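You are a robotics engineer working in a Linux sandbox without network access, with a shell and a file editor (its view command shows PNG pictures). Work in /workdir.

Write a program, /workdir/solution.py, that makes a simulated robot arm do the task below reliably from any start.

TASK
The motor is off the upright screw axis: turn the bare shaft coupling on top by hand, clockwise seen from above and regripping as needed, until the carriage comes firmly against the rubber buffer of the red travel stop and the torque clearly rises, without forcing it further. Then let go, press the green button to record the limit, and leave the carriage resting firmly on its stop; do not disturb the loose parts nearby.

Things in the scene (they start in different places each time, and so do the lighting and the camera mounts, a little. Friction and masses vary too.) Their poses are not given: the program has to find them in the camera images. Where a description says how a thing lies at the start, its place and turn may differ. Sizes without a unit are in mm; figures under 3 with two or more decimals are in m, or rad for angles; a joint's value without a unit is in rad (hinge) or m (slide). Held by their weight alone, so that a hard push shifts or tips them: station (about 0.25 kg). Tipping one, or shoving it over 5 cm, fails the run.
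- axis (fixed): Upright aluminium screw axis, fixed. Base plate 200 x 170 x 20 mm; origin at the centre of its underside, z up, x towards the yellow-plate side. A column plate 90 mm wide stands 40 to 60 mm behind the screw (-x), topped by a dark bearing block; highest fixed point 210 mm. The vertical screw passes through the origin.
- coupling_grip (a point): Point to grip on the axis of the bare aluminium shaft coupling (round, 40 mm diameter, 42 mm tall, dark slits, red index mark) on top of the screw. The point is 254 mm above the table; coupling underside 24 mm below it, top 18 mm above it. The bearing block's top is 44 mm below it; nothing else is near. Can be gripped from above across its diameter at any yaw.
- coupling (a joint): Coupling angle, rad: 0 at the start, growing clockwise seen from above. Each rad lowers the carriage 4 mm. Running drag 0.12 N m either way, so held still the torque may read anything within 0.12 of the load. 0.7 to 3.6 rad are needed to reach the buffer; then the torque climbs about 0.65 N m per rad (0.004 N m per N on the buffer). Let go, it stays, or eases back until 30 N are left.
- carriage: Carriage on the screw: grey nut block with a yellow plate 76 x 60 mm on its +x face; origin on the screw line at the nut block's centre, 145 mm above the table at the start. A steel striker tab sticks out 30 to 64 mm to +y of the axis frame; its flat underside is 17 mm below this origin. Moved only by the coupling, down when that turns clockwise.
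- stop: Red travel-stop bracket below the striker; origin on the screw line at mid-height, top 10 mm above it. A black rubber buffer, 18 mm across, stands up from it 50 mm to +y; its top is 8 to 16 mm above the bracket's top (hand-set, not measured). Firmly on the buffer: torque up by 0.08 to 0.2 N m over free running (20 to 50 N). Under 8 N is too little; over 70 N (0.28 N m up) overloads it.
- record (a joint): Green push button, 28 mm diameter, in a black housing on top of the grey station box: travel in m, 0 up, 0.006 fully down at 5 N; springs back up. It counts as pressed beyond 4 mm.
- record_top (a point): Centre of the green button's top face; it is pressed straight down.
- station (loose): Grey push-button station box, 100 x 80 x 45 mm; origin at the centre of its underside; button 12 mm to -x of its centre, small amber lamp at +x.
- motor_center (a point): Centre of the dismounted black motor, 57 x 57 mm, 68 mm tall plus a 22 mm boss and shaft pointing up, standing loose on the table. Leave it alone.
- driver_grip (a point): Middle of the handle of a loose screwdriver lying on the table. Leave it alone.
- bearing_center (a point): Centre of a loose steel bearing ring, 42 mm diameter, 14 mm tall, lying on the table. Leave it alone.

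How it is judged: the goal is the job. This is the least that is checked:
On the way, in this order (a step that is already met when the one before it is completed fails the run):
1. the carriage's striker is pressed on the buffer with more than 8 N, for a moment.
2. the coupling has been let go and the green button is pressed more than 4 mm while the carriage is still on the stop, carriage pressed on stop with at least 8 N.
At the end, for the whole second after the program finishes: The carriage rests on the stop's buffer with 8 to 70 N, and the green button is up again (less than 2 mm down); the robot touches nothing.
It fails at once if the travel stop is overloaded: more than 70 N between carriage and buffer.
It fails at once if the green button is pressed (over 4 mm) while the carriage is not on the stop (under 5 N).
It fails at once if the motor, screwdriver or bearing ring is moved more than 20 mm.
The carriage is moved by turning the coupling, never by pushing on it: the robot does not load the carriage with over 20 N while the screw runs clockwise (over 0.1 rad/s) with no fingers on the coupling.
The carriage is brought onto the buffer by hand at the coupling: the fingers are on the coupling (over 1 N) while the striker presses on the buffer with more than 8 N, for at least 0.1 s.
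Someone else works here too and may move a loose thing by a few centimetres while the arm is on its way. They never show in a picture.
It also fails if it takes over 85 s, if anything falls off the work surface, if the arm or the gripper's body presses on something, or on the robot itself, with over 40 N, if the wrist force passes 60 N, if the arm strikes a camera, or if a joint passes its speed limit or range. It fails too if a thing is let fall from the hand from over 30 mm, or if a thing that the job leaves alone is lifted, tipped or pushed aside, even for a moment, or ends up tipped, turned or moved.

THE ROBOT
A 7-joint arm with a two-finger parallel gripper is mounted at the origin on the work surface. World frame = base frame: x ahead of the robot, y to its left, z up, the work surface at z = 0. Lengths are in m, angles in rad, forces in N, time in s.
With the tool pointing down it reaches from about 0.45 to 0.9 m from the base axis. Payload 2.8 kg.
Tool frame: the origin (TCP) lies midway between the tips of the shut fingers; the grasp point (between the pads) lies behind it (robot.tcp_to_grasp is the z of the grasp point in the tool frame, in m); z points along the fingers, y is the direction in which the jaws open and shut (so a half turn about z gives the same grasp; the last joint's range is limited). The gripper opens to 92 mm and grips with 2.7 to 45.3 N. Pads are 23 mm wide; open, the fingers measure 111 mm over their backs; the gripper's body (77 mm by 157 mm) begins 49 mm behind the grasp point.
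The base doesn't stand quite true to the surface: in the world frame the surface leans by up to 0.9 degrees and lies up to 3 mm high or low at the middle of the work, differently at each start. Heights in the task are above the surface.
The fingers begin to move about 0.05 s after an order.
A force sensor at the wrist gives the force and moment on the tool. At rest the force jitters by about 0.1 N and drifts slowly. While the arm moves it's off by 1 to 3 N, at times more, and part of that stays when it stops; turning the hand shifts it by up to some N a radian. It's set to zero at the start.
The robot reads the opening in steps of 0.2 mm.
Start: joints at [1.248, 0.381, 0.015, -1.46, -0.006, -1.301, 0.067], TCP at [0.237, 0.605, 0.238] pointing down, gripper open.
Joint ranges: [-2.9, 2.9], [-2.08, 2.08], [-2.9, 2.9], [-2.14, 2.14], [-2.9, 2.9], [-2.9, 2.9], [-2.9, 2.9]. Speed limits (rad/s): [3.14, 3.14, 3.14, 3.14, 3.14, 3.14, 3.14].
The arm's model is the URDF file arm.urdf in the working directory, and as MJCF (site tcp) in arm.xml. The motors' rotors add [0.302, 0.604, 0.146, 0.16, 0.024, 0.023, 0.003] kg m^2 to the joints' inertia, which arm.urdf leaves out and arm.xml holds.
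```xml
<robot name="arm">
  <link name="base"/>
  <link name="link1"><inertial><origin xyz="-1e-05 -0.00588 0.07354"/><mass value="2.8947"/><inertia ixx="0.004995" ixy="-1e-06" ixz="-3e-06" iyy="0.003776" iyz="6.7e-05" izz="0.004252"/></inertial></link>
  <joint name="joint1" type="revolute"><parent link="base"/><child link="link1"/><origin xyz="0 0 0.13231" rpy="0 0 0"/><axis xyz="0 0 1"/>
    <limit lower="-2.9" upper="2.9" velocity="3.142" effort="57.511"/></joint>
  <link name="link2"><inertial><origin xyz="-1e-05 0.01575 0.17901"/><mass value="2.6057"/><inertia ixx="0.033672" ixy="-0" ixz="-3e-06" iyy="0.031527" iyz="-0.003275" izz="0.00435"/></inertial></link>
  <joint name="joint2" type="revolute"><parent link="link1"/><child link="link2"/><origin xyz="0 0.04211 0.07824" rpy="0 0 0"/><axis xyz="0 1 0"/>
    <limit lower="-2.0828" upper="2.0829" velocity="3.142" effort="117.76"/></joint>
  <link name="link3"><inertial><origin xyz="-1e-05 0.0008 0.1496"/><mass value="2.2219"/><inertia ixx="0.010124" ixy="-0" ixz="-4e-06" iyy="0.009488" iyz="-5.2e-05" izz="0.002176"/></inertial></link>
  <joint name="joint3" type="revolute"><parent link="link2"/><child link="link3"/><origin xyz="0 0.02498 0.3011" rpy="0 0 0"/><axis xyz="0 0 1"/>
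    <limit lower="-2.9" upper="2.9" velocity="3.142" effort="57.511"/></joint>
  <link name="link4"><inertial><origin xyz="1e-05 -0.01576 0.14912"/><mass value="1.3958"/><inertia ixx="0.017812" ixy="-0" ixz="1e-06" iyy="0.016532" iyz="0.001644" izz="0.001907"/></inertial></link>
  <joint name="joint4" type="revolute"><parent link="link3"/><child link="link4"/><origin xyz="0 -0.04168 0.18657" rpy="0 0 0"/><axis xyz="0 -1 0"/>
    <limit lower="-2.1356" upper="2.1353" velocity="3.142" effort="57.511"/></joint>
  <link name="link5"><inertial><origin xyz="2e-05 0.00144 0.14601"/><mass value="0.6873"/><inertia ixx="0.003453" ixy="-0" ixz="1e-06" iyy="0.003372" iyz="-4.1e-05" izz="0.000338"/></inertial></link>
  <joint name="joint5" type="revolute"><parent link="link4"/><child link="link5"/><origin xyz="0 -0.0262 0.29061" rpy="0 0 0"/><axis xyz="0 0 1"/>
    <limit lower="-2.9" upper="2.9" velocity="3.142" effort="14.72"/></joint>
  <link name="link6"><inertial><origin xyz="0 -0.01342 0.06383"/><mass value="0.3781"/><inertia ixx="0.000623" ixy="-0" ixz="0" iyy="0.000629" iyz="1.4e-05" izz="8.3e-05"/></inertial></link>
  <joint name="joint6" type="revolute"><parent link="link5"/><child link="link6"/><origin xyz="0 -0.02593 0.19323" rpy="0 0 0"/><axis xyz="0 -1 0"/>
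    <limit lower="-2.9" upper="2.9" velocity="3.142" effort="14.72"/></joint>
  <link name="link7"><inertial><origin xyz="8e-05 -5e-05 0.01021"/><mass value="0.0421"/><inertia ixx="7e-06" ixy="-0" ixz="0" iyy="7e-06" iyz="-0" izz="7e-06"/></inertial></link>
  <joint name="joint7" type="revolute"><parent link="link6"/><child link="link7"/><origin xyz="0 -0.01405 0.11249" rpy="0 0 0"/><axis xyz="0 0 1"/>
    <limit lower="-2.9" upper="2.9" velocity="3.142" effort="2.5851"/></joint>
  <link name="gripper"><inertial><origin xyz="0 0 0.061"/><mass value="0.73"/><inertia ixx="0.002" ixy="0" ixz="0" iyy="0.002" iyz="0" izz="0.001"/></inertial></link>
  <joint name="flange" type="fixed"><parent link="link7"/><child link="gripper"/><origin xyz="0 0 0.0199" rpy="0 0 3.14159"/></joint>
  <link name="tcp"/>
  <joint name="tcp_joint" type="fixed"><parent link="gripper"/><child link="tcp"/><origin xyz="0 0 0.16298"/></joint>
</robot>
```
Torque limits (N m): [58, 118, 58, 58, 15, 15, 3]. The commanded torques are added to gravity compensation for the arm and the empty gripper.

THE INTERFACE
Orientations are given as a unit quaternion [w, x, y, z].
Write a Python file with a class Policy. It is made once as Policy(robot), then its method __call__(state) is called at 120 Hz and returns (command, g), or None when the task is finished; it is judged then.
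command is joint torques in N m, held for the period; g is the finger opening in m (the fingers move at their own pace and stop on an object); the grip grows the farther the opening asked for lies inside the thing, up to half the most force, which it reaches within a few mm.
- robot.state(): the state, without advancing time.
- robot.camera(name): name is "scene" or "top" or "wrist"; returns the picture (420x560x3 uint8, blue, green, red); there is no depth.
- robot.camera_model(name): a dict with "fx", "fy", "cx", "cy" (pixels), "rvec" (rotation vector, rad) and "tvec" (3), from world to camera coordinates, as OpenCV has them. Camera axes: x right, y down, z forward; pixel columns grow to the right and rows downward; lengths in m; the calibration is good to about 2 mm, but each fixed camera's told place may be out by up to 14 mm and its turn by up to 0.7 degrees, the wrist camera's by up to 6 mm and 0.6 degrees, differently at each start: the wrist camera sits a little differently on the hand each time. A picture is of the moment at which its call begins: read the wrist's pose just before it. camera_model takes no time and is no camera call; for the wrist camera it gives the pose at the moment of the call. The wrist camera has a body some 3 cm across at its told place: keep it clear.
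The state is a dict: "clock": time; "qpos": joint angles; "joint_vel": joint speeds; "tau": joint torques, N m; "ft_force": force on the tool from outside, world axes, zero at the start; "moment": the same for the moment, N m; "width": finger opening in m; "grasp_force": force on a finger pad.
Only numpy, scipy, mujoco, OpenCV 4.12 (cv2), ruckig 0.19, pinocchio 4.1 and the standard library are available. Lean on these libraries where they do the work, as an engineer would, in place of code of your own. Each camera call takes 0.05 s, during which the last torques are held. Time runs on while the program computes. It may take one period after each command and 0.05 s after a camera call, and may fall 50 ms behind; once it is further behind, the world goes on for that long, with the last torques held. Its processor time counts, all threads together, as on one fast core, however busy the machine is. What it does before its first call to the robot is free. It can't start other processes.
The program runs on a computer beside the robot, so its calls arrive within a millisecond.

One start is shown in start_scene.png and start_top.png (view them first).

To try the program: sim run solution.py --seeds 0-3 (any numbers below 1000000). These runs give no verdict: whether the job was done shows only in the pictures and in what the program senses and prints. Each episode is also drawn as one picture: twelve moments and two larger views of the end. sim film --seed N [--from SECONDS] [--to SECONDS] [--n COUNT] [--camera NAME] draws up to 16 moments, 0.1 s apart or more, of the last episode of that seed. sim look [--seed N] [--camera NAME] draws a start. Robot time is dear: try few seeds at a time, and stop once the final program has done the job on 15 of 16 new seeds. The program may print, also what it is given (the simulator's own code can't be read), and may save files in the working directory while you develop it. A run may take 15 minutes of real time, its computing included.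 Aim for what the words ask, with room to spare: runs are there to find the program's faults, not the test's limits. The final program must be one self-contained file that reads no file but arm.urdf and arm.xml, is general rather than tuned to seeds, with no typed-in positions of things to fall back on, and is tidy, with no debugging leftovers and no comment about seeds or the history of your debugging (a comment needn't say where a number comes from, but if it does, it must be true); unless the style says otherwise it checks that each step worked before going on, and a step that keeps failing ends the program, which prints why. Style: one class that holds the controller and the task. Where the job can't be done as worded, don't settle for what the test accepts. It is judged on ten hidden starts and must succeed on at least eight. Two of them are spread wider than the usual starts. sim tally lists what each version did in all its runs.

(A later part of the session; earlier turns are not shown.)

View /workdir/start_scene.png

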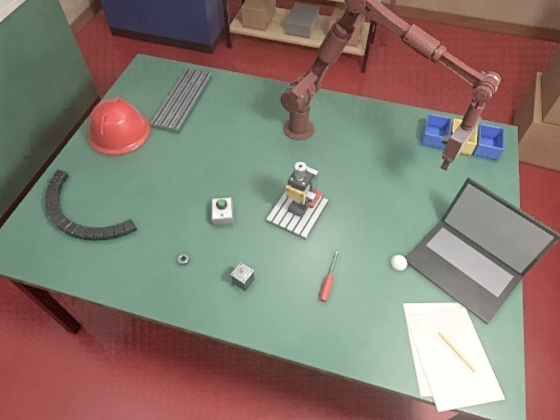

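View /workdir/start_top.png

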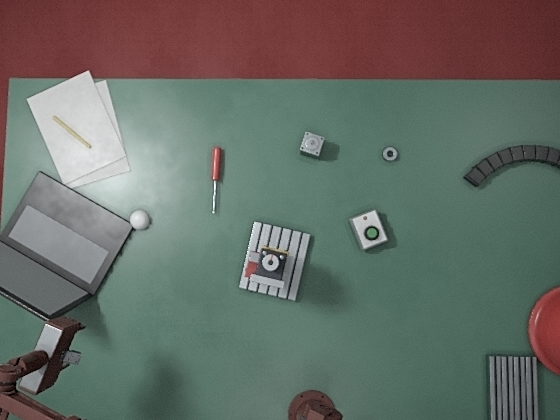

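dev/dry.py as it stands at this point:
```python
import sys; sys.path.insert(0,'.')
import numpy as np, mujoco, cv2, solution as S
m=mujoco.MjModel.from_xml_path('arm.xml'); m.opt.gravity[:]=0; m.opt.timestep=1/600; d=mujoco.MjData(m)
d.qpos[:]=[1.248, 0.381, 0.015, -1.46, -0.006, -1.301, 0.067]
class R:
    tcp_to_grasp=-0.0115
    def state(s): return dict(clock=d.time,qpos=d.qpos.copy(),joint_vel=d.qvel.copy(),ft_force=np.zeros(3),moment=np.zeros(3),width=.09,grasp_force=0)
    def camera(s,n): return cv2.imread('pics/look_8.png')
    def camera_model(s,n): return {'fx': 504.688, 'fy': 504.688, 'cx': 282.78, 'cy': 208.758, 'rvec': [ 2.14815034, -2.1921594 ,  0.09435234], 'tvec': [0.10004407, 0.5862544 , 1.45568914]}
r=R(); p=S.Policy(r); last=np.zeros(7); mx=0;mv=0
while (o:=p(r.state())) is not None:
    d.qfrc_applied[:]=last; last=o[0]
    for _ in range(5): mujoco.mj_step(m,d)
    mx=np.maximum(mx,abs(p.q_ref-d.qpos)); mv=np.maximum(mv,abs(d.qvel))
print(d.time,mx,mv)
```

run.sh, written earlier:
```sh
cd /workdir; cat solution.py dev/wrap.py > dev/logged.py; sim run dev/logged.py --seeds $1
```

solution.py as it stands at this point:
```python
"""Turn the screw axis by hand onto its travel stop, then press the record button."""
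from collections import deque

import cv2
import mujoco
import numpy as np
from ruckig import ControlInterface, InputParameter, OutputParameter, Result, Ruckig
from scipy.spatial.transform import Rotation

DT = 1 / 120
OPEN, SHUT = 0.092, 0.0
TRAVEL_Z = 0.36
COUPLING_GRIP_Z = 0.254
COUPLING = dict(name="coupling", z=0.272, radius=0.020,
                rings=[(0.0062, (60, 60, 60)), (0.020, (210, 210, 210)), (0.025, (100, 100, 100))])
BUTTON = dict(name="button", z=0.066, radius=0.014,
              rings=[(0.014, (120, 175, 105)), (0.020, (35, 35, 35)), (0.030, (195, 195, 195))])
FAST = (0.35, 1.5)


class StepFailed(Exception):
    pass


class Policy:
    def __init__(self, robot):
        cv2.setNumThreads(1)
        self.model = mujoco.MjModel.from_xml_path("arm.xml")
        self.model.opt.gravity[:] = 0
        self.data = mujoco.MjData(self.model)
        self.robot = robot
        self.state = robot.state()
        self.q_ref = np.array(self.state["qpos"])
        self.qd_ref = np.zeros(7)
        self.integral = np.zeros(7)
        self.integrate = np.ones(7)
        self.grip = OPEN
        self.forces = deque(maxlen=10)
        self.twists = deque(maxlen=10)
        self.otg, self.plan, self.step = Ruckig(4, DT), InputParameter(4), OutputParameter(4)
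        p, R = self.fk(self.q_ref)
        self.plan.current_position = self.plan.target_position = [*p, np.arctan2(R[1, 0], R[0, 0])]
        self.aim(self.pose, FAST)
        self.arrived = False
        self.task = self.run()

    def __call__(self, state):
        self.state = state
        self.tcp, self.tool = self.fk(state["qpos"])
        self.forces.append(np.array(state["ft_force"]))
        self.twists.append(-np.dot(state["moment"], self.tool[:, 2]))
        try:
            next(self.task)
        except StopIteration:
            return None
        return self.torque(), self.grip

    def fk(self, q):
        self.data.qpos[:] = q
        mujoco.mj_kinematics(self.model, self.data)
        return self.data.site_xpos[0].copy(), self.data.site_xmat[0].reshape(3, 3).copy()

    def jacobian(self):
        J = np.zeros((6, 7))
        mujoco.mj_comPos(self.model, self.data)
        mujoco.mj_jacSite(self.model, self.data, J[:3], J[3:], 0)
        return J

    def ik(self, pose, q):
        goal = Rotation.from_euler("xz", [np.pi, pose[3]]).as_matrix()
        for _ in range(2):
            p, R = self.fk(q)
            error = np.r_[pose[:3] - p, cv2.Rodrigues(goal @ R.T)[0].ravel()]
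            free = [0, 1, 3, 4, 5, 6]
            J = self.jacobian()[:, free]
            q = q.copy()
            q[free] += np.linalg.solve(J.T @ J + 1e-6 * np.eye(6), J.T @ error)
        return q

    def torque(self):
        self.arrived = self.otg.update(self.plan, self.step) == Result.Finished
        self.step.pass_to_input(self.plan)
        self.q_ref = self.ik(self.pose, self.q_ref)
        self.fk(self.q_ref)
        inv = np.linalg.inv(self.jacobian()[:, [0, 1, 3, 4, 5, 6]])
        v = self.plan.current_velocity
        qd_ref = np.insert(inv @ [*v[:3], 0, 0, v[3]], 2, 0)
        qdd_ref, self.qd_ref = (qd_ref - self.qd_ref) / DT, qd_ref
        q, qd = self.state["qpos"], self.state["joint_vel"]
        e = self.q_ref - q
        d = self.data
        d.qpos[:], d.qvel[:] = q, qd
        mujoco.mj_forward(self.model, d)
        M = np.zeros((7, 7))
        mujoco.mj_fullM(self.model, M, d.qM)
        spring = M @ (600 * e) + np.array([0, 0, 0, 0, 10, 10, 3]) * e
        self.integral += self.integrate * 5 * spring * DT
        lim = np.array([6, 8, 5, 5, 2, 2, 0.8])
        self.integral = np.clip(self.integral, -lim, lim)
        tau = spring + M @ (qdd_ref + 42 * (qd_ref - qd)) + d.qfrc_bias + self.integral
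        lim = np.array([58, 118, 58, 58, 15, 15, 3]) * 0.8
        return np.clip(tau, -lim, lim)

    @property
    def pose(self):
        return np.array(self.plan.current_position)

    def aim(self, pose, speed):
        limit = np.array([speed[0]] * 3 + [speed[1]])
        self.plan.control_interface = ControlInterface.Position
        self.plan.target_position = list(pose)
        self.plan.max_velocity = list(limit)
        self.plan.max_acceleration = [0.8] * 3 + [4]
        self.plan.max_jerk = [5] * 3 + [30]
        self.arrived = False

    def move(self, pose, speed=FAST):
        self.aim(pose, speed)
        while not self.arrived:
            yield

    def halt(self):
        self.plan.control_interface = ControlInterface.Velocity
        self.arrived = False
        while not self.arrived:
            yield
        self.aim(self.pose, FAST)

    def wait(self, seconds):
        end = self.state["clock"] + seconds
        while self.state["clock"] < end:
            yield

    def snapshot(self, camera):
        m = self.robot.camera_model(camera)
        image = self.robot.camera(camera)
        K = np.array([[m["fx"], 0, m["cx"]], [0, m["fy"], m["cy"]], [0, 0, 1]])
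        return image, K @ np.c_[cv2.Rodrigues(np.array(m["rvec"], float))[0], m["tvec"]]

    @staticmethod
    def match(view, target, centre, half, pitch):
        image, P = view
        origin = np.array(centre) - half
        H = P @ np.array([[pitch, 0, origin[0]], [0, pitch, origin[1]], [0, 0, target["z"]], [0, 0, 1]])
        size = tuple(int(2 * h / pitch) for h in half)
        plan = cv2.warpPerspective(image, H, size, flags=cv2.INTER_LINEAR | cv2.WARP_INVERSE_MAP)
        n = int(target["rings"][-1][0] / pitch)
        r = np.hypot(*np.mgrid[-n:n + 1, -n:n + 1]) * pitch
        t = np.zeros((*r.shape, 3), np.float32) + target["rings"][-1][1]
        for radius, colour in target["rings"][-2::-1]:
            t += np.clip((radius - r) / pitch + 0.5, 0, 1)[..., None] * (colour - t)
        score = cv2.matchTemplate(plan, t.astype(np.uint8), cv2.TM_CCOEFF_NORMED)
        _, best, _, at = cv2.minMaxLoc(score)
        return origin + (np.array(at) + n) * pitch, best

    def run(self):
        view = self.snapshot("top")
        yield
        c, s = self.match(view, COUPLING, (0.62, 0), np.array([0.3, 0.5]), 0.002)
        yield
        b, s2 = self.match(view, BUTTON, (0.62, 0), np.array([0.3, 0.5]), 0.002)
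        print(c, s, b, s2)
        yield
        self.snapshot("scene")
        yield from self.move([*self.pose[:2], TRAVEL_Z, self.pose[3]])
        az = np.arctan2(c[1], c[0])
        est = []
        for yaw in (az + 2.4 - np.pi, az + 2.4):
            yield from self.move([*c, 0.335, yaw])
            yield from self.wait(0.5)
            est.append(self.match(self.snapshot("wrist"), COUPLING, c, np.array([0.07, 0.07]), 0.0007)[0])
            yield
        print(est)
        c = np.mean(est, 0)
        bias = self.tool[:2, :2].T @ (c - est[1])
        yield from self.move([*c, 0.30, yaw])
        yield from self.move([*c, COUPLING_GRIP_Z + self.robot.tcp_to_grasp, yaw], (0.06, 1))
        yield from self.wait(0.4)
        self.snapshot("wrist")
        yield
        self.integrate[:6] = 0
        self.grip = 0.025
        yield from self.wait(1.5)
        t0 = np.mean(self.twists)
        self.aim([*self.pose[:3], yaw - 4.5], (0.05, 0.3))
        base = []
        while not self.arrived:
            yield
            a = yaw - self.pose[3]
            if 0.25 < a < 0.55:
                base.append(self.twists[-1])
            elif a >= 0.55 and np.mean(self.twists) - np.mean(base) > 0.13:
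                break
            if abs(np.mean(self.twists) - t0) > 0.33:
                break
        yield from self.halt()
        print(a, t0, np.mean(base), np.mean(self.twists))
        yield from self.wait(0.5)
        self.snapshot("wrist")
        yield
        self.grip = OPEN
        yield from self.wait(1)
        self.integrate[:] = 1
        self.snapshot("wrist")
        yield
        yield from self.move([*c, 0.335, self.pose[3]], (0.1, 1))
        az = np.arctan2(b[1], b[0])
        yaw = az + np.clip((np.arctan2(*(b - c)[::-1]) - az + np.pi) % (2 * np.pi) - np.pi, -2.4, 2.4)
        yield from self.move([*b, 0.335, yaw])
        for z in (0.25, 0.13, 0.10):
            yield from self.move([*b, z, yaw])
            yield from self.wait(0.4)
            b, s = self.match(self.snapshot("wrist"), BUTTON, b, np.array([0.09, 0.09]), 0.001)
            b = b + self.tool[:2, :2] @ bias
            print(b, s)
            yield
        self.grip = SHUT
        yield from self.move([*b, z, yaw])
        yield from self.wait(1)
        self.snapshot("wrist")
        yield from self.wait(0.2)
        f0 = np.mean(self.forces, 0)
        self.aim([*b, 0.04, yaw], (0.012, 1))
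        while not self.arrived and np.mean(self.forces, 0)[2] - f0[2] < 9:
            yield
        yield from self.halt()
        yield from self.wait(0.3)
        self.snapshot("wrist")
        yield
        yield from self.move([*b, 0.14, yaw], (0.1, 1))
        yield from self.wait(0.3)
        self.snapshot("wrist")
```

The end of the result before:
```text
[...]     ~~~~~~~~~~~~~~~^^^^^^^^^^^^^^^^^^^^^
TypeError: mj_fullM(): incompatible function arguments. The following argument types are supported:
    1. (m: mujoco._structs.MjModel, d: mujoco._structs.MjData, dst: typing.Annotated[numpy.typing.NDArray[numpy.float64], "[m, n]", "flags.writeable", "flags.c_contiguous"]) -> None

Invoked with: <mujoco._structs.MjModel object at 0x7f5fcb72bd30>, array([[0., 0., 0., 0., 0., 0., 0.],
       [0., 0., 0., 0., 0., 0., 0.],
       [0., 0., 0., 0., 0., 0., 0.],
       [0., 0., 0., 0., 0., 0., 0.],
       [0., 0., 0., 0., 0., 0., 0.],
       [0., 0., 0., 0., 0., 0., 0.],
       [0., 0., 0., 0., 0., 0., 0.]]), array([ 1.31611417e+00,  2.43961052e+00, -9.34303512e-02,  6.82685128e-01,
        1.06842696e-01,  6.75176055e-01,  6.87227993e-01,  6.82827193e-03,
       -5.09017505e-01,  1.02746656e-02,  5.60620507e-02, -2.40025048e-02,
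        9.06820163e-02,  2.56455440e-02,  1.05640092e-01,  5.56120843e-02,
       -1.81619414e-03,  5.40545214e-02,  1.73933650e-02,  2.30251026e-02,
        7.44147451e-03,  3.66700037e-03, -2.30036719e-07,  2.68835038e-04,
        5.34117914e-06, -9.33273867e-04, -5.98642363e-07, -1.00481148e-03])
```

```bash
cd /workdir; sed -i 's/mj_fullM(self.model, M, d.qM)/mj_fullM(self.model, d, M)/' solution.py; python3 dev/dry.py
```

```text
[ 0.596 -0.162] 0.917563259601593 [0.5   0.178] 0.8859977722167969
[array([ 0.5967, -0.1627]), array([ 0.5967, -0.1627])]
4.5 0.0 0.0 0.0
[0.501 0.177] 0.8878790736198425
[0.501 0.177] 0.8878790736198425
[0.501 0.177] 0.8878790736198425
44.249999999976 [6.73138747e-03 4.15231493e-03 1.62759220e-05 5.26954767e-03
 2.15331020e-04 4.54922833e-03 1.26557279e-02] [8.08214256e-01 4.68855036e-01 2.14424099e-04 5.96126797e-01
 6.84082650e-03 5.26679159e-01 1.50479693e+00]
```

```bash
cd /workdir; sh dev/run.sh 1; ls pics dev
```

```text
seed 1: ran (35.27 s, 0.06 s of it while the program computed)
  peaks (forces smoothed over 0.04 s; joint_speed as a share of its limit): {'wrist_N': 16.3, 'joint_speed': 0.51}
  printed:
    [ 0.596 -0.162] 0.9176428914070129 [0.5   0.178] 0.886078953742981
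    [array([ 0.6079, -0.1781]), array([ 0.6072, -0.1893])]
    2.195000000000048 0.0432114514254573 0.09754881597441913 0.25228820717382267
    [0.51086465 0.15829202] 0.8043656945228577
    [0.51171381 0.15958947] 0.7824183702468872
    [0.51157199 0.15988377] 0.7665116786956787
    dev/log_462132.pkl
seed 1 drawn, picture: /workdir/pics/film_2_1.png
1 run
dev:
dry.py
log_462132.pkl
logged.py
probe.py
run.sh
wrap.py

pics:
film_2_1.png
look_1.png
look_10.png
look_11.png
look_12.png
look_13.png
look_14.png
look_15.png
look_16.png
look_2.png
look_3.png
look_4.png
look_5.png
look_6.png
look_7.png
look_8.png
look_9.png
```

```bash
cd /workdir; cat > dev/plot.py <<'E'
import sys,pickle,numpy as np,cv2
def panel(t,Y,title,w=1500,h=190):
    im=np.full((h,w,3),255,np.uint8); Y=np.atleast_2d(Y.T).T; lo,hi=Y.min(),Y.max()+1e-9
    for s in np.arange(np.ceil(t[0]),t[-1]):
        x=int(60+(s-t[0])/(t[-1]-t[0])*(w-70)); cv2.line(im,(x,0),(x,h),(230,230,230)); cv2.putText(im,'%d'%s,(x,h-2),0,.35,(0,0,0))
    for v in np.linspace(lo,hi,5):
        y=int(h-12-(v-lo)/(hi-lo)*(h-24)); cv2.line(im,(60,y),(w,y),(230,230,230)); cv2.putText(im,'%.3f'%v,(0,y+4),0,.4,(0,0,0))
    C=[(0,0,220),(0,160,0),(220,0,0),(0,160,200),(200,0,200),(160,160,0),(0,0,0)]
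    for k in range(Y.shape[1]):
        cv2.polylines(im,[np.c_[60+(t-t[0])/(t[-1]-t[0])*(w-70),h-12-(Y[:,k]-lo)/(hi-lo)*(h-24)].astype(np.int32)],0,C[k])
    cv2.putText(im,title,(70,14),0,.5,(0,0,0)); return im
if __name__=='__main__':
    L,pics=pickle.load(open(sys.argv[1],'rb'))
    if len(sys.argv)>2: L=L[(L[:,0]>float(sys.argv[2]))&(L[:,0]<float(sys.argv[3]))]
    t=L[:,0]
    cv2.imwrite('m.png',np.vstack([panel(t,L[:,8:15]-L[:,1:8],'qerr'),panel(t,L[:,15:18],'F'),panel(t,L[:,18:21],'M'),panel(t,np.c_[L[:,44],L[:,36]],'twist,tau7'),panel(t,(L[:,23:26]-L[:,26:29])*1e3,'tcp err mm'),panel(t,np.c_[L[:,21]*1e3,L[:,22]],'width, grasp'),panel(t,L[:,37:44],'qd')]))
    ims=[p[2][0] for p in pics if p[0]=='wrist']
    while len(ims)%3: ims.append(ims[0]*0)
    cv2.imwrite('m2.png',np.vstack([np.hstack(ims[i:i+3]) for i in range(0,len(ims),3)]))
E
python3 dev/plot.py dev/log_462132.pkl
```

View /workdir/m.png

View /workdir/m2.png

View /workdir/pics/film_2_1.png

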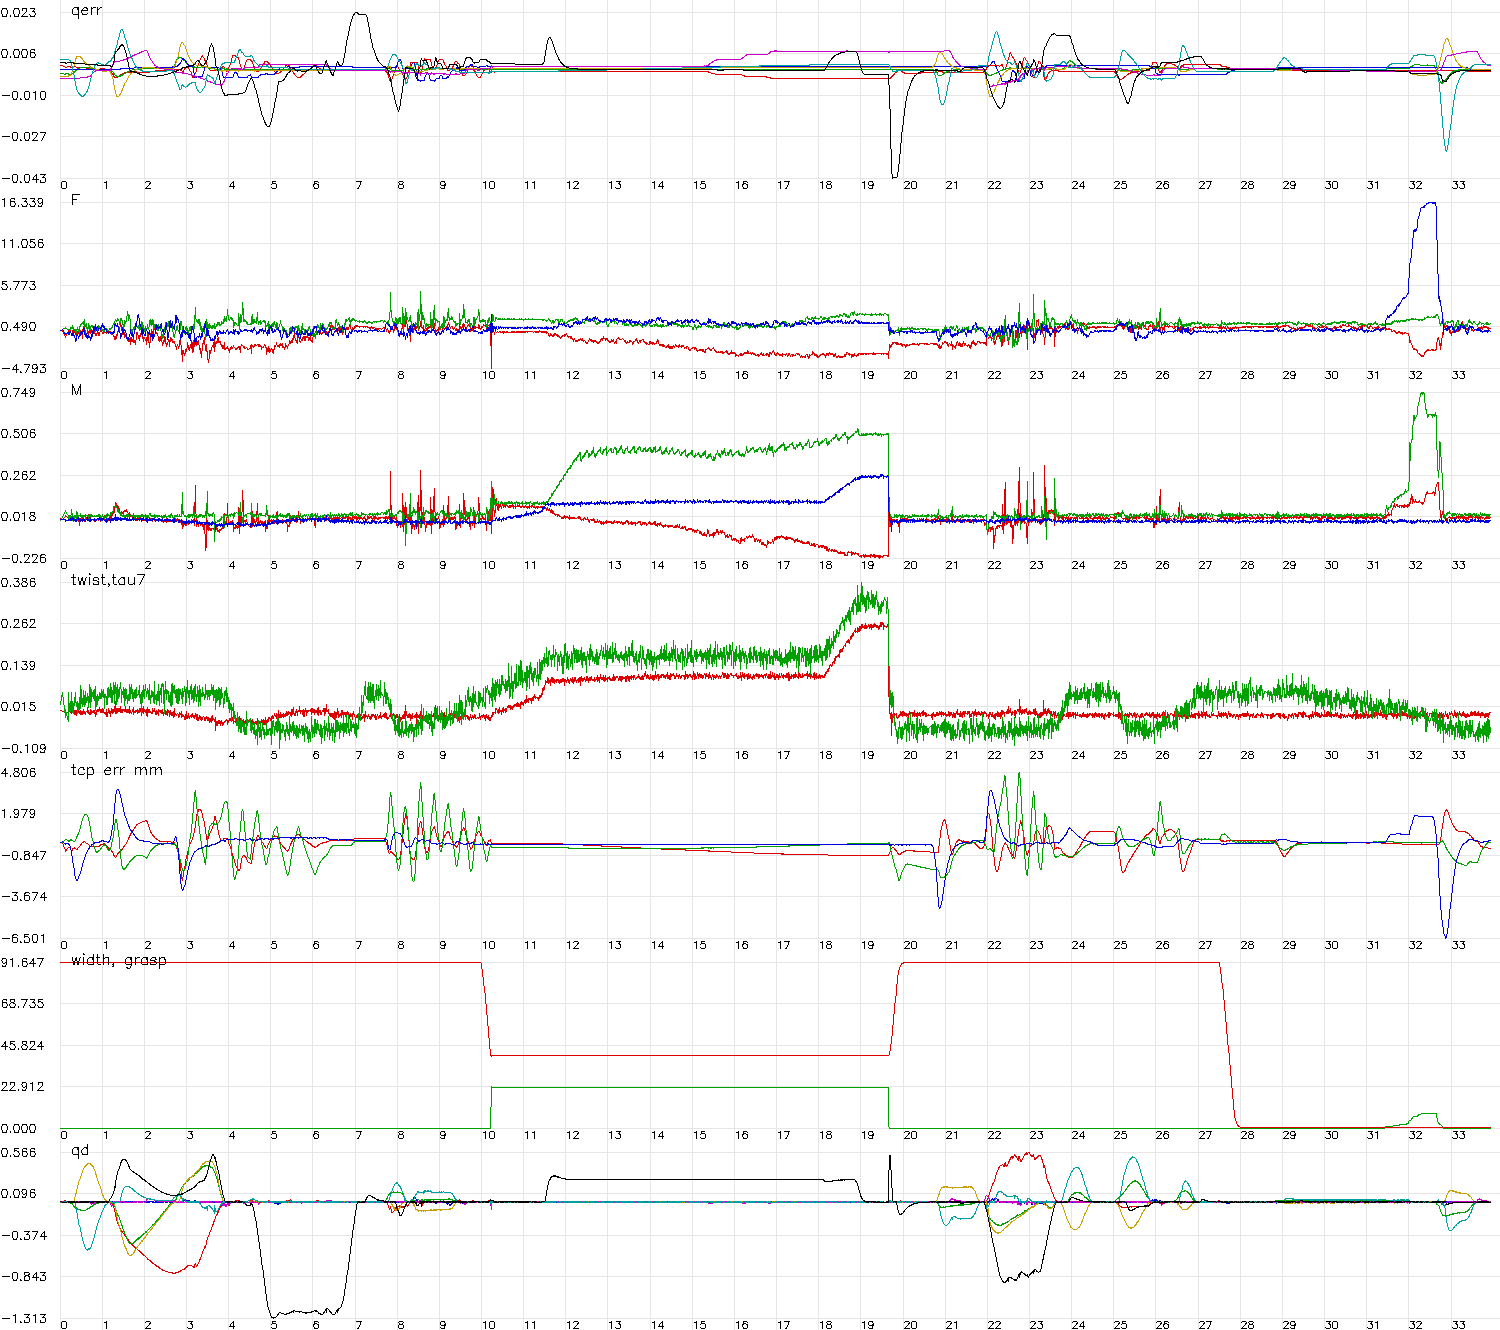

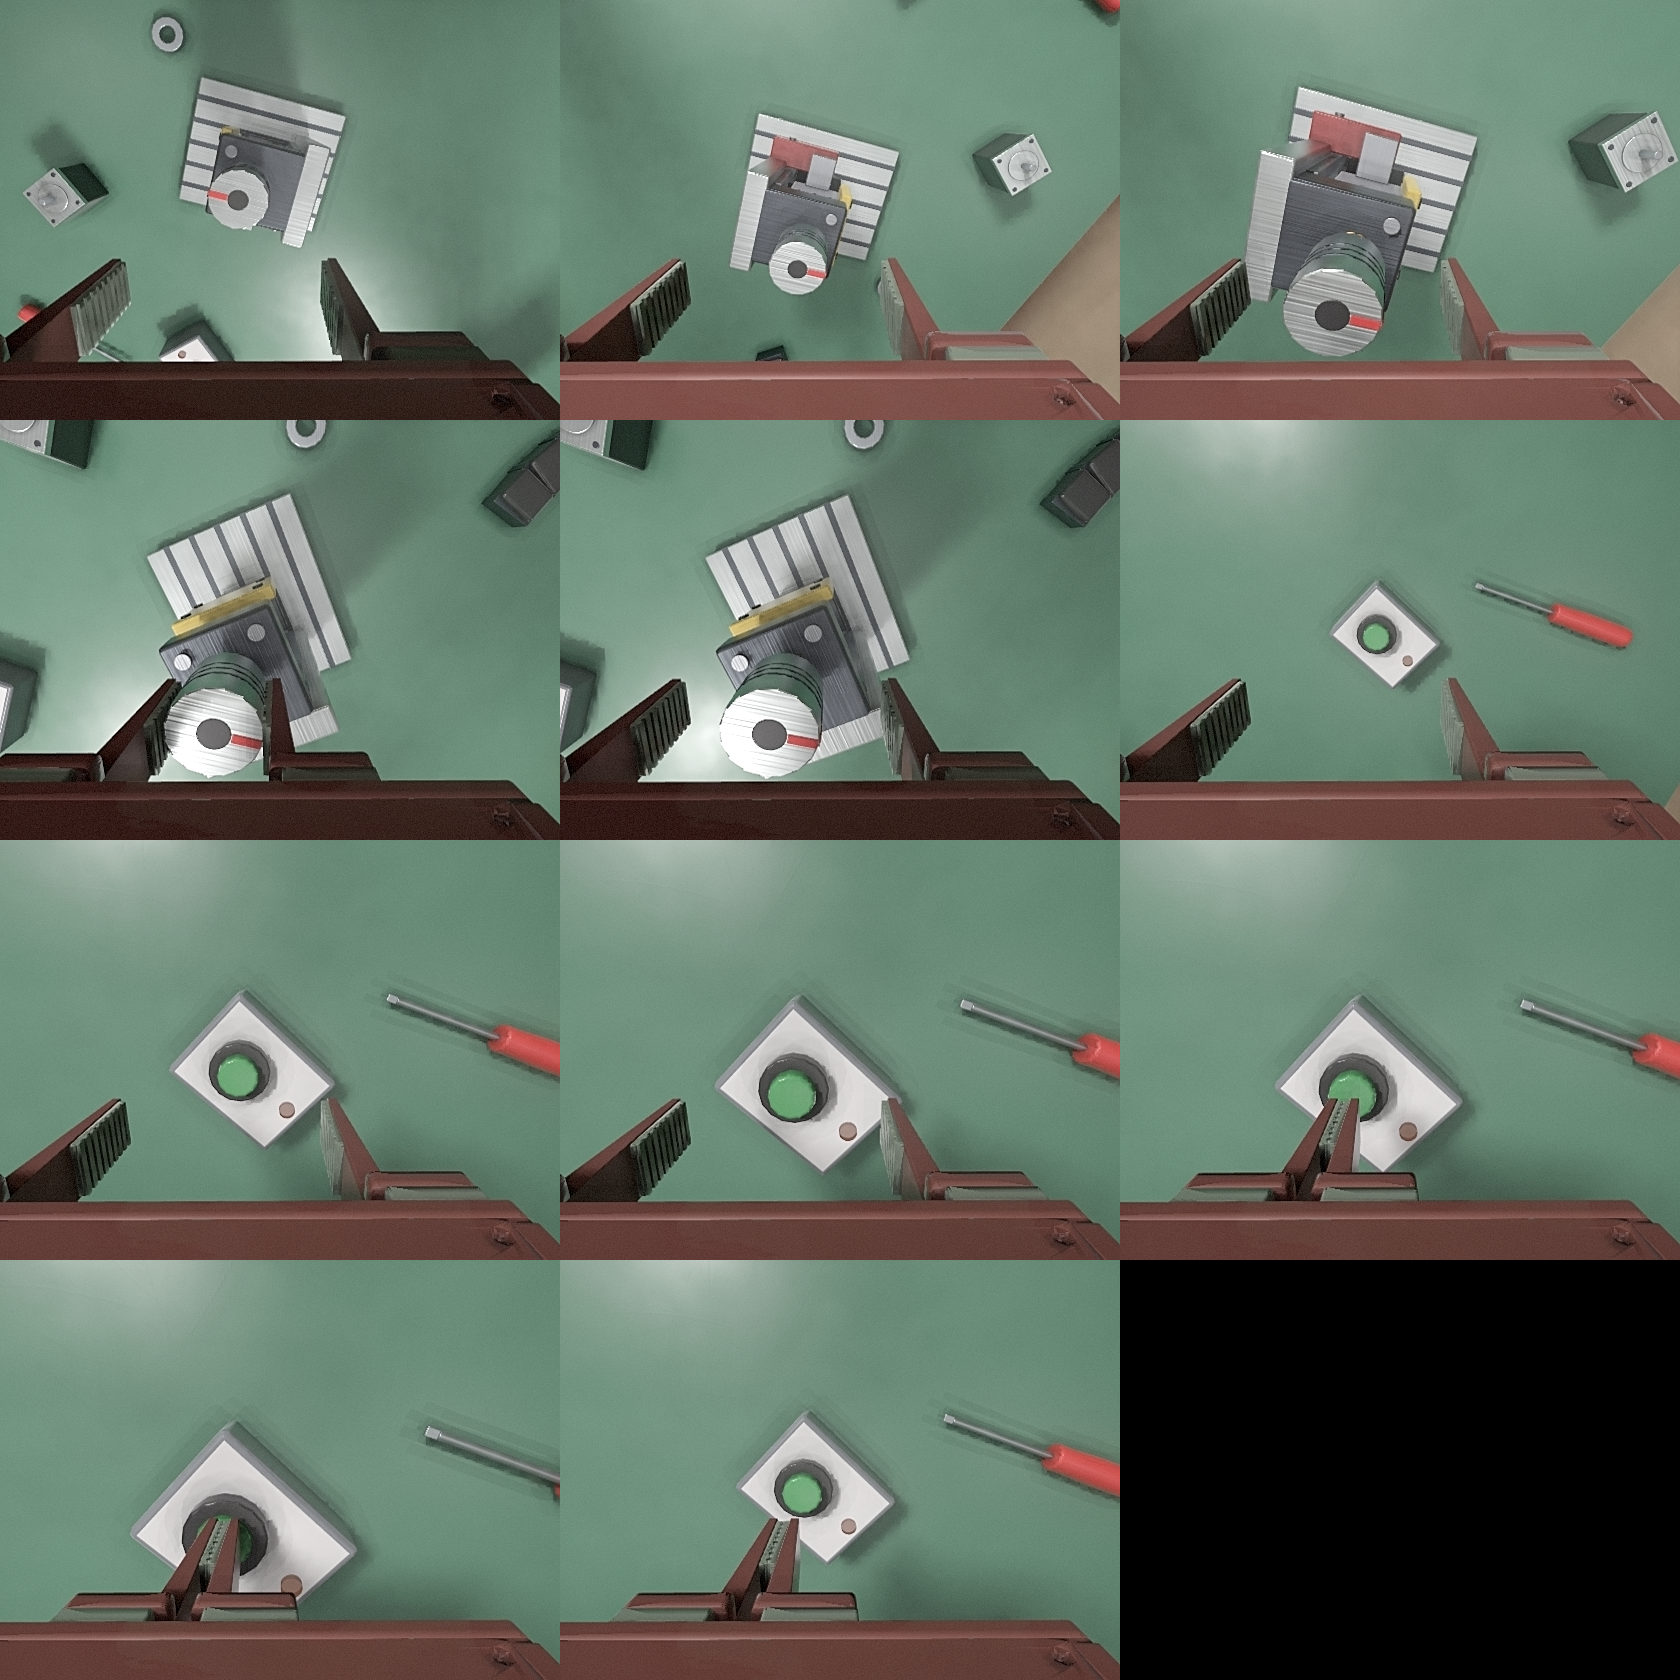

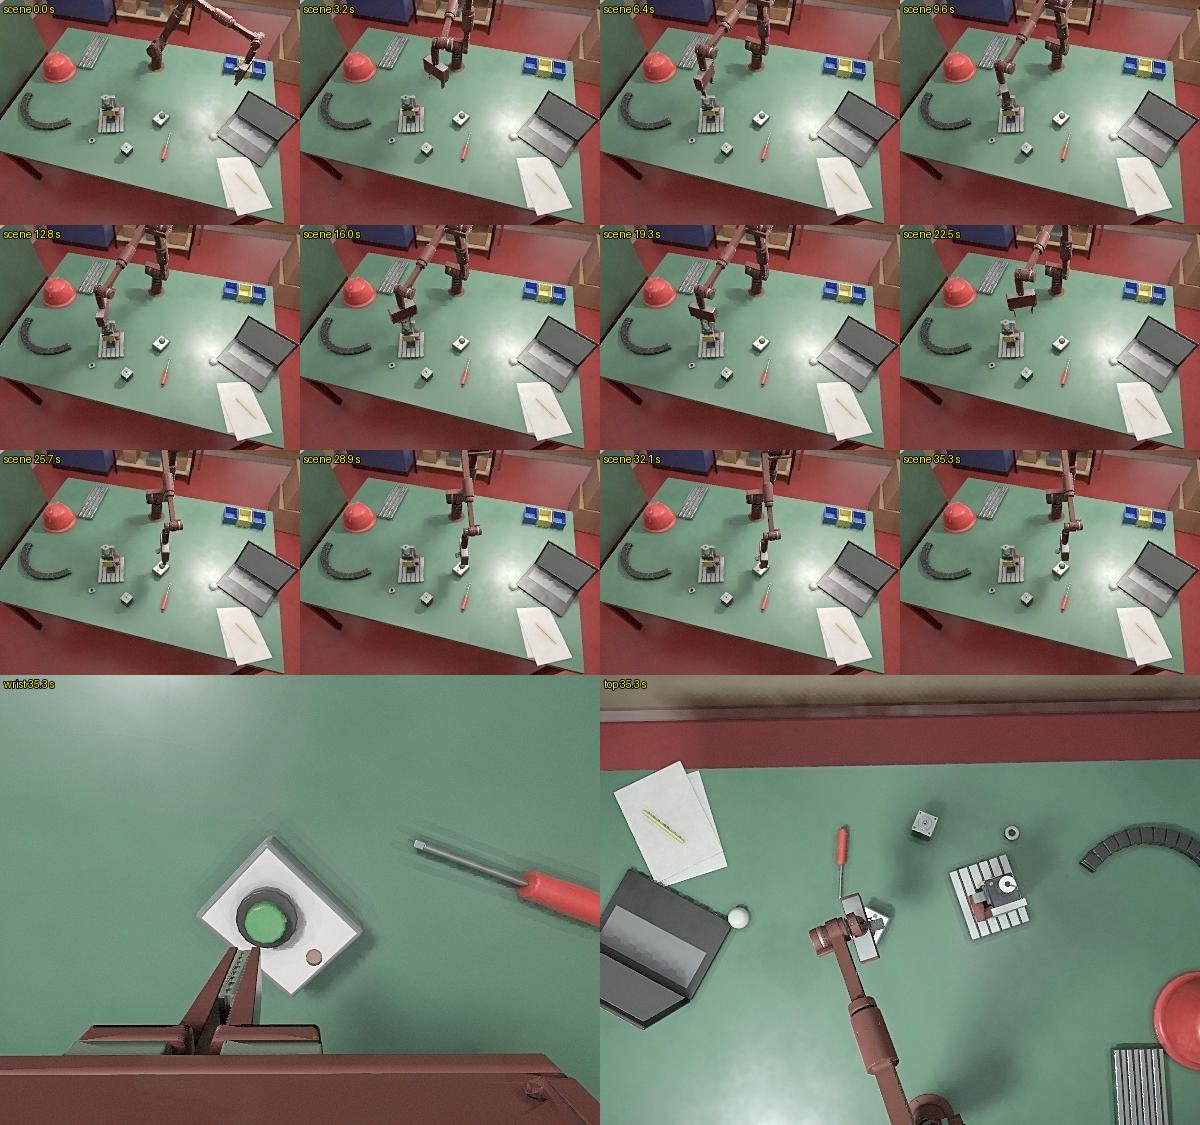

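```bash
cd /workdir; python3 dev/plot.py dev/log_462132.pkl 7.2 10.6; cp m.png m3.png;  python3 - <<'E'
import pickle,numpy as np
np.set_printoptions(precision=4,suppress=True,linewidth=200)
L,p=pickle.load(open('dev/log_462132.pkl','rb'))
for r in L[(L[:,0]>31.2)&(L[:,0]<33)][::5]: print(r[[0,15,16,17,25,28]])
s=(L[:,0]>1)&(L[:,0]<7.4)
for j in range(7):
  v=np.gradient(L[s,1+j],L[s,0]); w=L[s,37+j]
  print(j,[round(np.std(w[k:len(w)-6+k]-v[:len(w)-6]),4) for k in range(5)])
E
```

View /workdir/m3.png

```text
[31.2083  0.3146  1.0115  0.0048  0.0712  0.0712]
[31.25    0.4093  0.9182  0.1283  0.0707  0.0707]
[31.2917  0.391   0.8047  0.17    0.0702  0.0702]
[31.3333  0.2299  0.7317 -0.1332  0.0697  0.0697]
[31.375   0.3306  0.6944  0.2185  0.0692  0.0692]
[31.4167  0.4171  0.6738  0.3602  0.0687  0.0687]
[31.4583  0.1853  0.81    1.3864  0.0682  0.0682]
[31.5     0.0594  0.7363  1.8321  0.068   0.0677]
[31.5417  0.2247  0.7967  1.6621  0.0677  0.0672]
[31.5833  0.0663  0.7768  1.9499  0.0672  0.0667]
[31.625  -0.0652  1.0377  2.1877  0.0668  0.0662]
[31.6667 -0.0912  1.1319  2.3108  0.0663  0.0657]
[31.7083 -0.331   1.2191  2.7106  0.0658  0.0652]
[31.75   -0.2766  1.0914  3.0889  0.0653  0.0647]
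[31.7917 -0.2943  1.1029  3.5105  0.0648  0.0642]
[31.8333 -0.3321  1.2922  3.8124  0.0643  0.0637]
[31.875  -0.4342  1.2455  4.1336  0.0637  0.0632]
[31.9167 -0.2487  1.2669  4.1991  0.0632  0.0627]
[31.9583 -0.3484  1.4078  4.5509  0.0628  0.0622]
[32.     -0.3946  1.2319  5.3397  0.0622  0.0617]
[32.0417 -1.2328  1.3949  8.7989  0.0621  0.0612]
[32.0833 -2.0395  1.3993 10.9196  0.0621  0.0607]
[32.125  -2.421   1.3713 12.827   0.062   0.0603]
[32.1667 -2.4251  1.5327 12.7824  0.062   0.0602]
[32.2083 -2.729   1.4008 13.5991  0.062   0.0602]
[32.25   -3.0706  1.348  14.791   0.062   0.0602]
[32.2917 -3.1846  1.3168 15.6886  0.062   0.0602]
[32.3333 -3.1596  1.3332 15.6073  0.062   0.0602]
[32.375  -2.8701  1.599  15.8957  0.062   0.0602]
[32.4167 -2.6789  1.6455 16.2032  0.062   0.0602]
[32.4583 -2.5759  1.7348 16.1901  0.0619  0.0602]
[32.55   -2.5627  1.6657 16.2352  0.0619  0.0602]
[32.5917 -2.5843  1.6613 16.1192  0.0619  0.0604]
[32.6333 -2.5373  1.6254 16.2553  0.0619  0.061 ]
[32.675  -1.2759  2.0186 10.3827  0.0621  0.0626]
[32.7167 -1.4359  1.417   4.1882  0.0626  0.0652]
[32.7583 -2.0254  0.8389  3.3321  0.0643  0.0687]
[32.8    -0.6682  1.447   1.811   0.0672  0.0727]
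[32.8417  0.4183  0.8181  0.1235  0.0706  0.0769]
[32.8833  0.4276  1.0995  0.0982  0.0746  0.0811]
[32.925   0.3738  0.9728  0.0068  0.0793  0.0852]
[32.9667 -0.1919  0.9428  0.4952  0.0845  0.0894]
0 [np.float64(0.0164), np.float64(0.0175), np.float64(0.0196), np.float64(0.0224), np.float64(0.0256)]
1 [np.float64(0.0031), np.float64(0.0049), np.float64(0.0086), np.float64(0.0127), np.float64(0.0168)]
2 [np.float64(0.0133), np.float64(0.0132), np.float64(0.0132), np.float64(0.0134), np.float64(0.0136)]
3 [np.float64(0.0052), np.float64(0.007), np.float64(0.0116), np.float64(0.0169), np.float64(0.0222)]
4 [np.float64(0.0053), np.float64(0.0052), np.float64(0.0061), np.float64(0.0072), np.float64(0.0083)]
5 [np.float64(0.0158), np.float64(0.0152), np.float64(0.0154), np.float64(0.0165), np.float64(0.0179)]
6 [np.float64(0.1357), np.float64(0.1362), np.float64(0.1379), np.float64(0.1405), np.float64(0.1441)]
```

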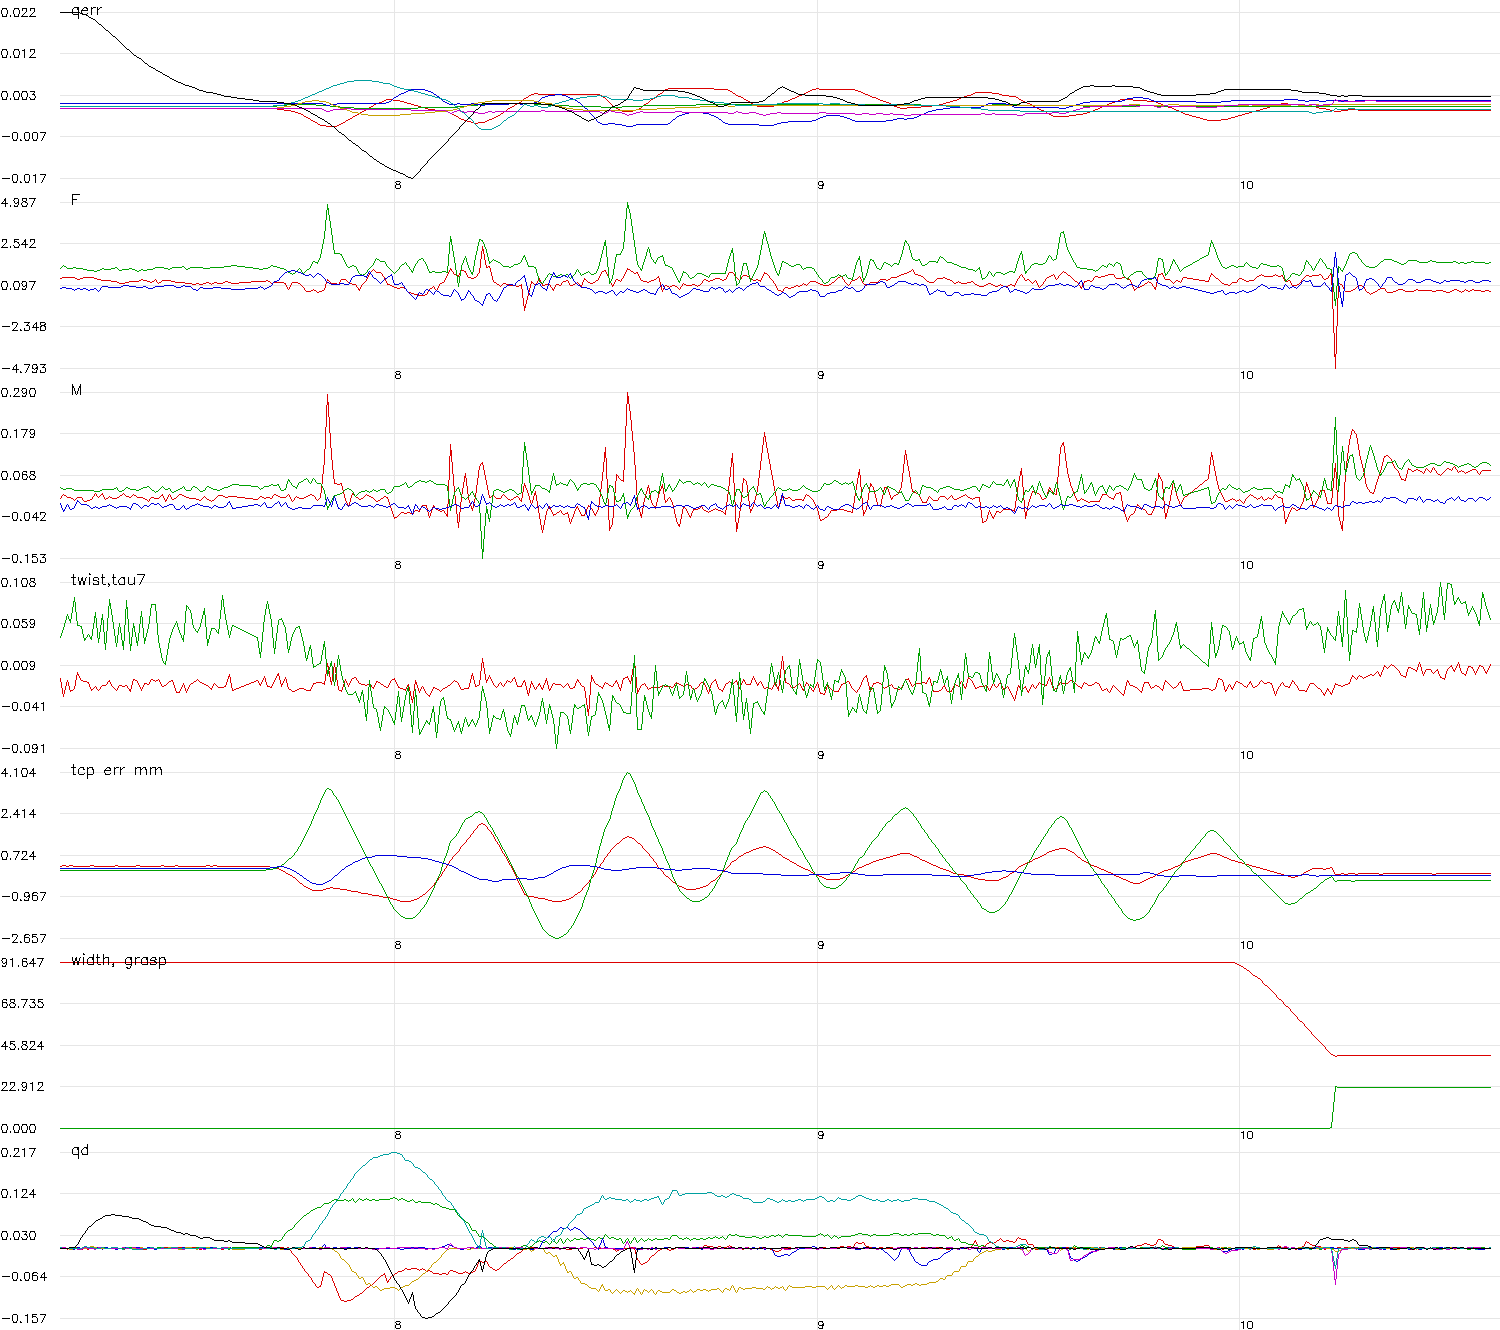

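```bash
cd /workdir; python3 - <<'E'
import pickle,numpy as np,sys,cv2
sys.path.insert(0,'dev'); from plot import panel
L,p=pickle.load(open('dev/log_462132.pkl','rb'))
t=L[:,0]; dt=np.diff(t,prepend=0)
D=L[:,1:8]-L[0,1:8]-np.cumsum(L[:,37:44]*dt[:,None],0)
cv2.imwrite('m.png',np.vstack([panel(t,D[:,j],str(j)) for j in range(7)]))
for j in range(7):
  v=np.gradient(L[:,1+j],t); print(j,(v@L[:,37+j])/(v@v), np.std(np.diff(L[(t>28)&(t<28.6),1+j])),np.std(L[(t>28)&(t<28.6),37+j]))
E
```

View /workdir/m.png

```text
0 0.9795741318155347 3.332713064201032e-06 0.0011707694291162567
1 0.9878443298206332 2.728754471332185e-06 0.001134213906973969
2 0.151423424417076 3.298688713750606e-06 0.0013569595997587564
3 0.9792333526423296 2.7004456769821873e-06 0.0011610476859736216
4 0.6915728036371526 3.4106175863196817e-06 0.0010591240291445247
5 0.923045636263131 3.059205079330694e-06 0.0012341309814979306
6 0.8288230128910377 2.8016887728420733e-06 0.0012986434750483522
```

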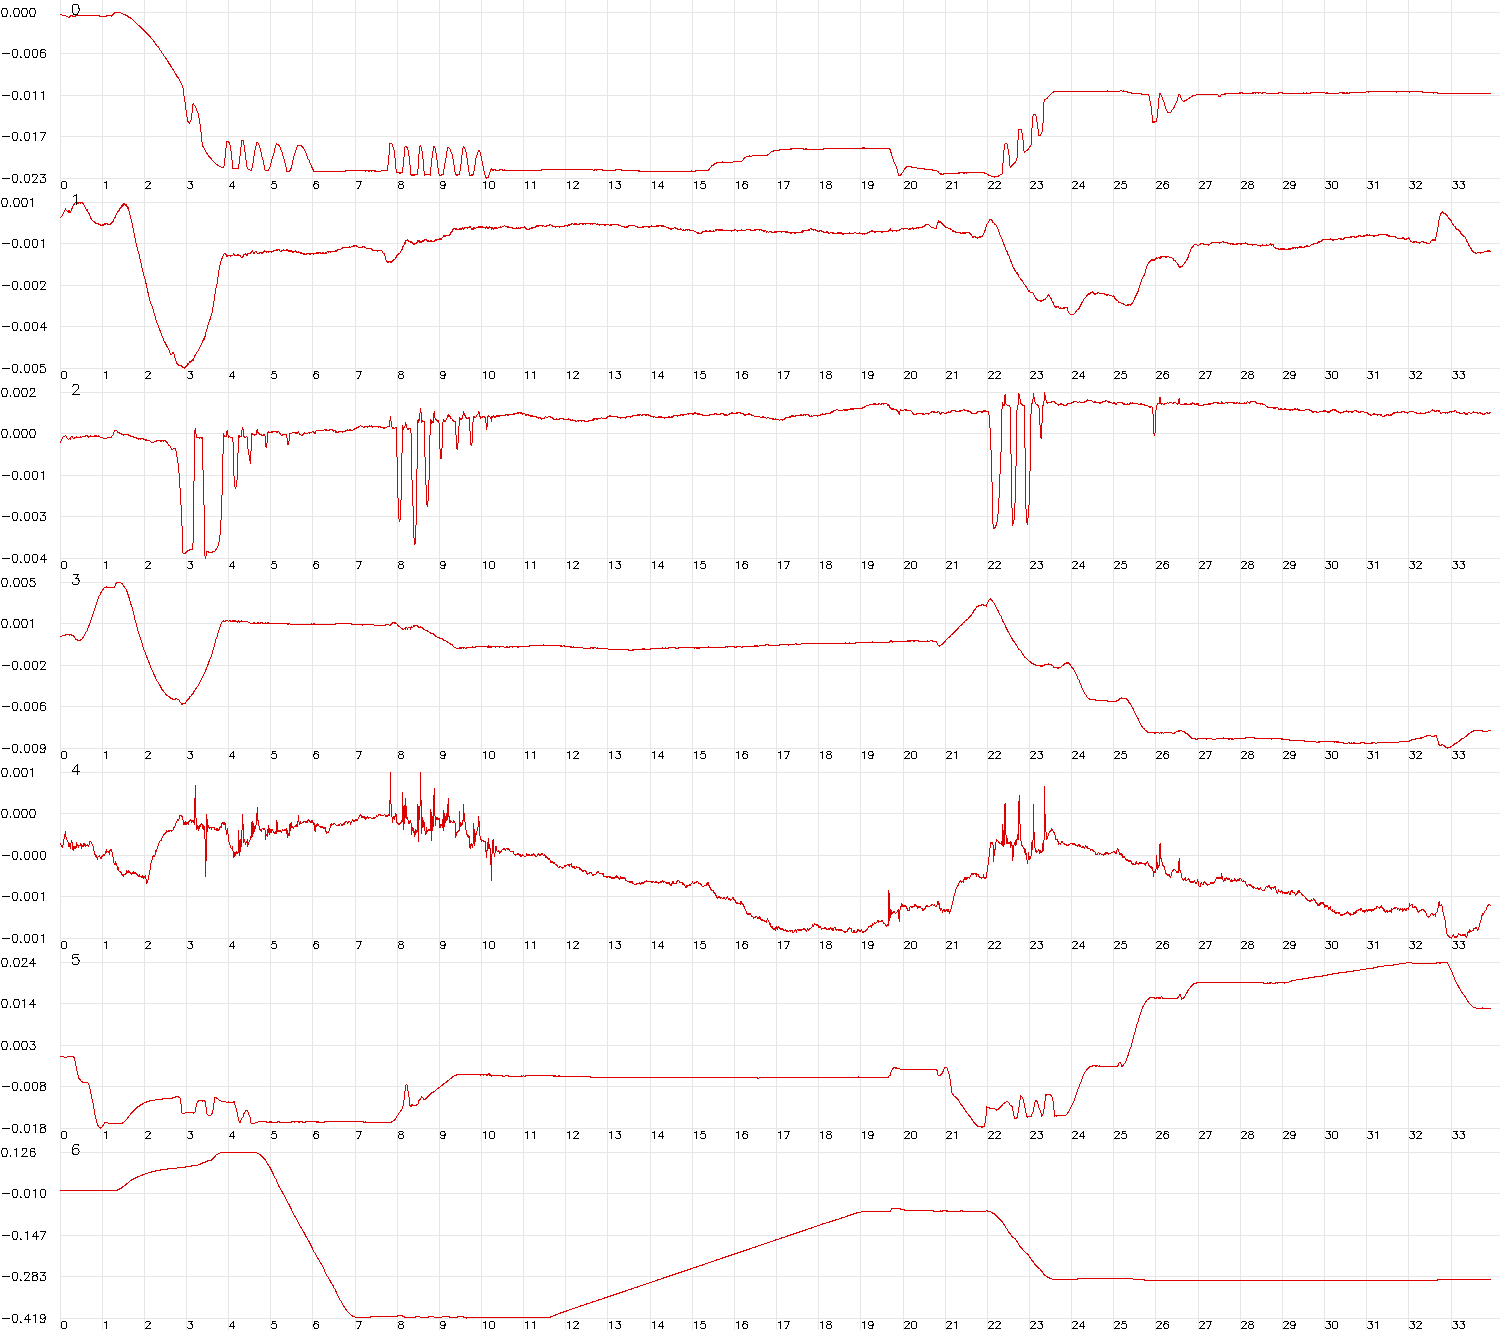

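```bash
cd /workdir; cat > dev/lash.py <<'E'
import sys,re,itertools; sys.path.insert(0,'.')
import numpy as np, mujoco
x=open('arm.xml').read()
fr=iter([1,1.5,.8,.8,.25,.25,.05])
x=re.sub(r'<joint name="(\w+)" axis="([^"]+)" range="[^"]+" armature="([^"]+)"/>',lambda m:f'<joint axis="{m[2]}" armature="{m[3]}" frictionloss="{next(fr)}" solreffriction="0.004 1" solimpfriction="0.99 0.99 0.001"/><joint axis="{m[2]}" range="-.002 .002" armature="{float(m[3])*.02}" damping="0.02" solreflimit="0.006 1"/>',x)
m=mujoco.MjModel.from_xml_string(x); m.opt.timestep=1/1200
m0=mujoco.MjModel.from_xml_path('arm.xml'); d0=mujoco.MjData(m0)
src=open('solution.py').read()
def trial(b,kp,kd,ki,delay):
    s=src.replace('        e = self.q_ref - q\n',f'        e = self.q_ref - q\n        qd=(1-{b})*qd+{b}*(q-getattr(self,"ql",q))/DT; self.ql=q\n').replace('600 * e',f'{kp} * e').replace('42 *',f'{kd} *').replace('* 5 * spring',f'* {ki} * spring')
    ns={}; exec(s,ns); d=mujoco.MjData(m); d.qpos[::2]=[1.248, 0.381, 0.015, -1.46, -0.006, -1.301, 0.067]
    class R:
        def state(s): return dict(clock=d.time,qpos=d.qpos[::2]+d.qpos[1::2],joint_vel=d.qvel[::2].copy(),ft_force=np.zeros(3),moment=np.zeros(3))
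    class P(ns['Policy']):
        def run(s):
            for p,v in (([.237,.605,.36,1.2],.35),([.6,-.16,.335,-1],.35),([.6,-.16,.335,2],.35),([.612,-.18,.3,2],.35),([.612,-.18,.24,2],.06)):
                yield from s.move(p,(v,1.5)); yield from s.wait(.4)
    r=R(); p=P(r); last=np.zeros(7); E=[];T=[]
    while (o:=p(r.state())) is not None:
        d0.qpos[:]=r.state()['qpos']; mujoco.mj_forward(m0,d0)
        d.qfrc_applied[::2]=(last if delay else o[0])+d0.qfrc_bias; last=o[0]
        mujoco.mj_step(m,d,10); E.append(p.tcp-p.pose[:3]); T.append(last)
    E=np.linalg.norm(E,axis=1)*1e3
    return np.round([E.max(),np.sqrt((E**2).mean()),np.sqrt((E[-200:]**2).mean()),np.abs(np.diff(T,axis=0)).mean()],2)
for a in [(0,600,42,5),(.5,600,42,5),(1,600,42,5),(.3,600,42,5),(.5,400,36,4),(0,300,42,3),(.3,400,40,4)]:
    print(a,trial(*a,0),trial(*a,1))
E
python3 dev/lash.py
```

```text
(0, 600, 42, 5) [4.6  1.75 1.58 0.09] [11.98  3.8   3.33 29.6 ]
(0.5, 600, 42, 5) [2.63 0.99 1.16 0.04] [3.13 1.16 1.12 0.06]
(1, 600, 42, 5) [2.13 0.88 0.8  0.21] [2.88 1.45 1.41 0.49]
(0.3, 600, 42, 5) [3.49 1.27 1.2  0.06] [3.39 1.41 1.25 0.09]
(0.5, 400, 36, 4) [3.81 1.29 1.14 0.03] [3.81 1.31 1.03 0.03]
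(0, 300, 42, 3) [4.84 1.96 1.35 0.05] [16.58  4.7   3.08 28.1 ]
(0.3, 400, 40, 4) [3.49 1.37 1.12 0.03] [3.35 1.44 1.16 0.05]
```

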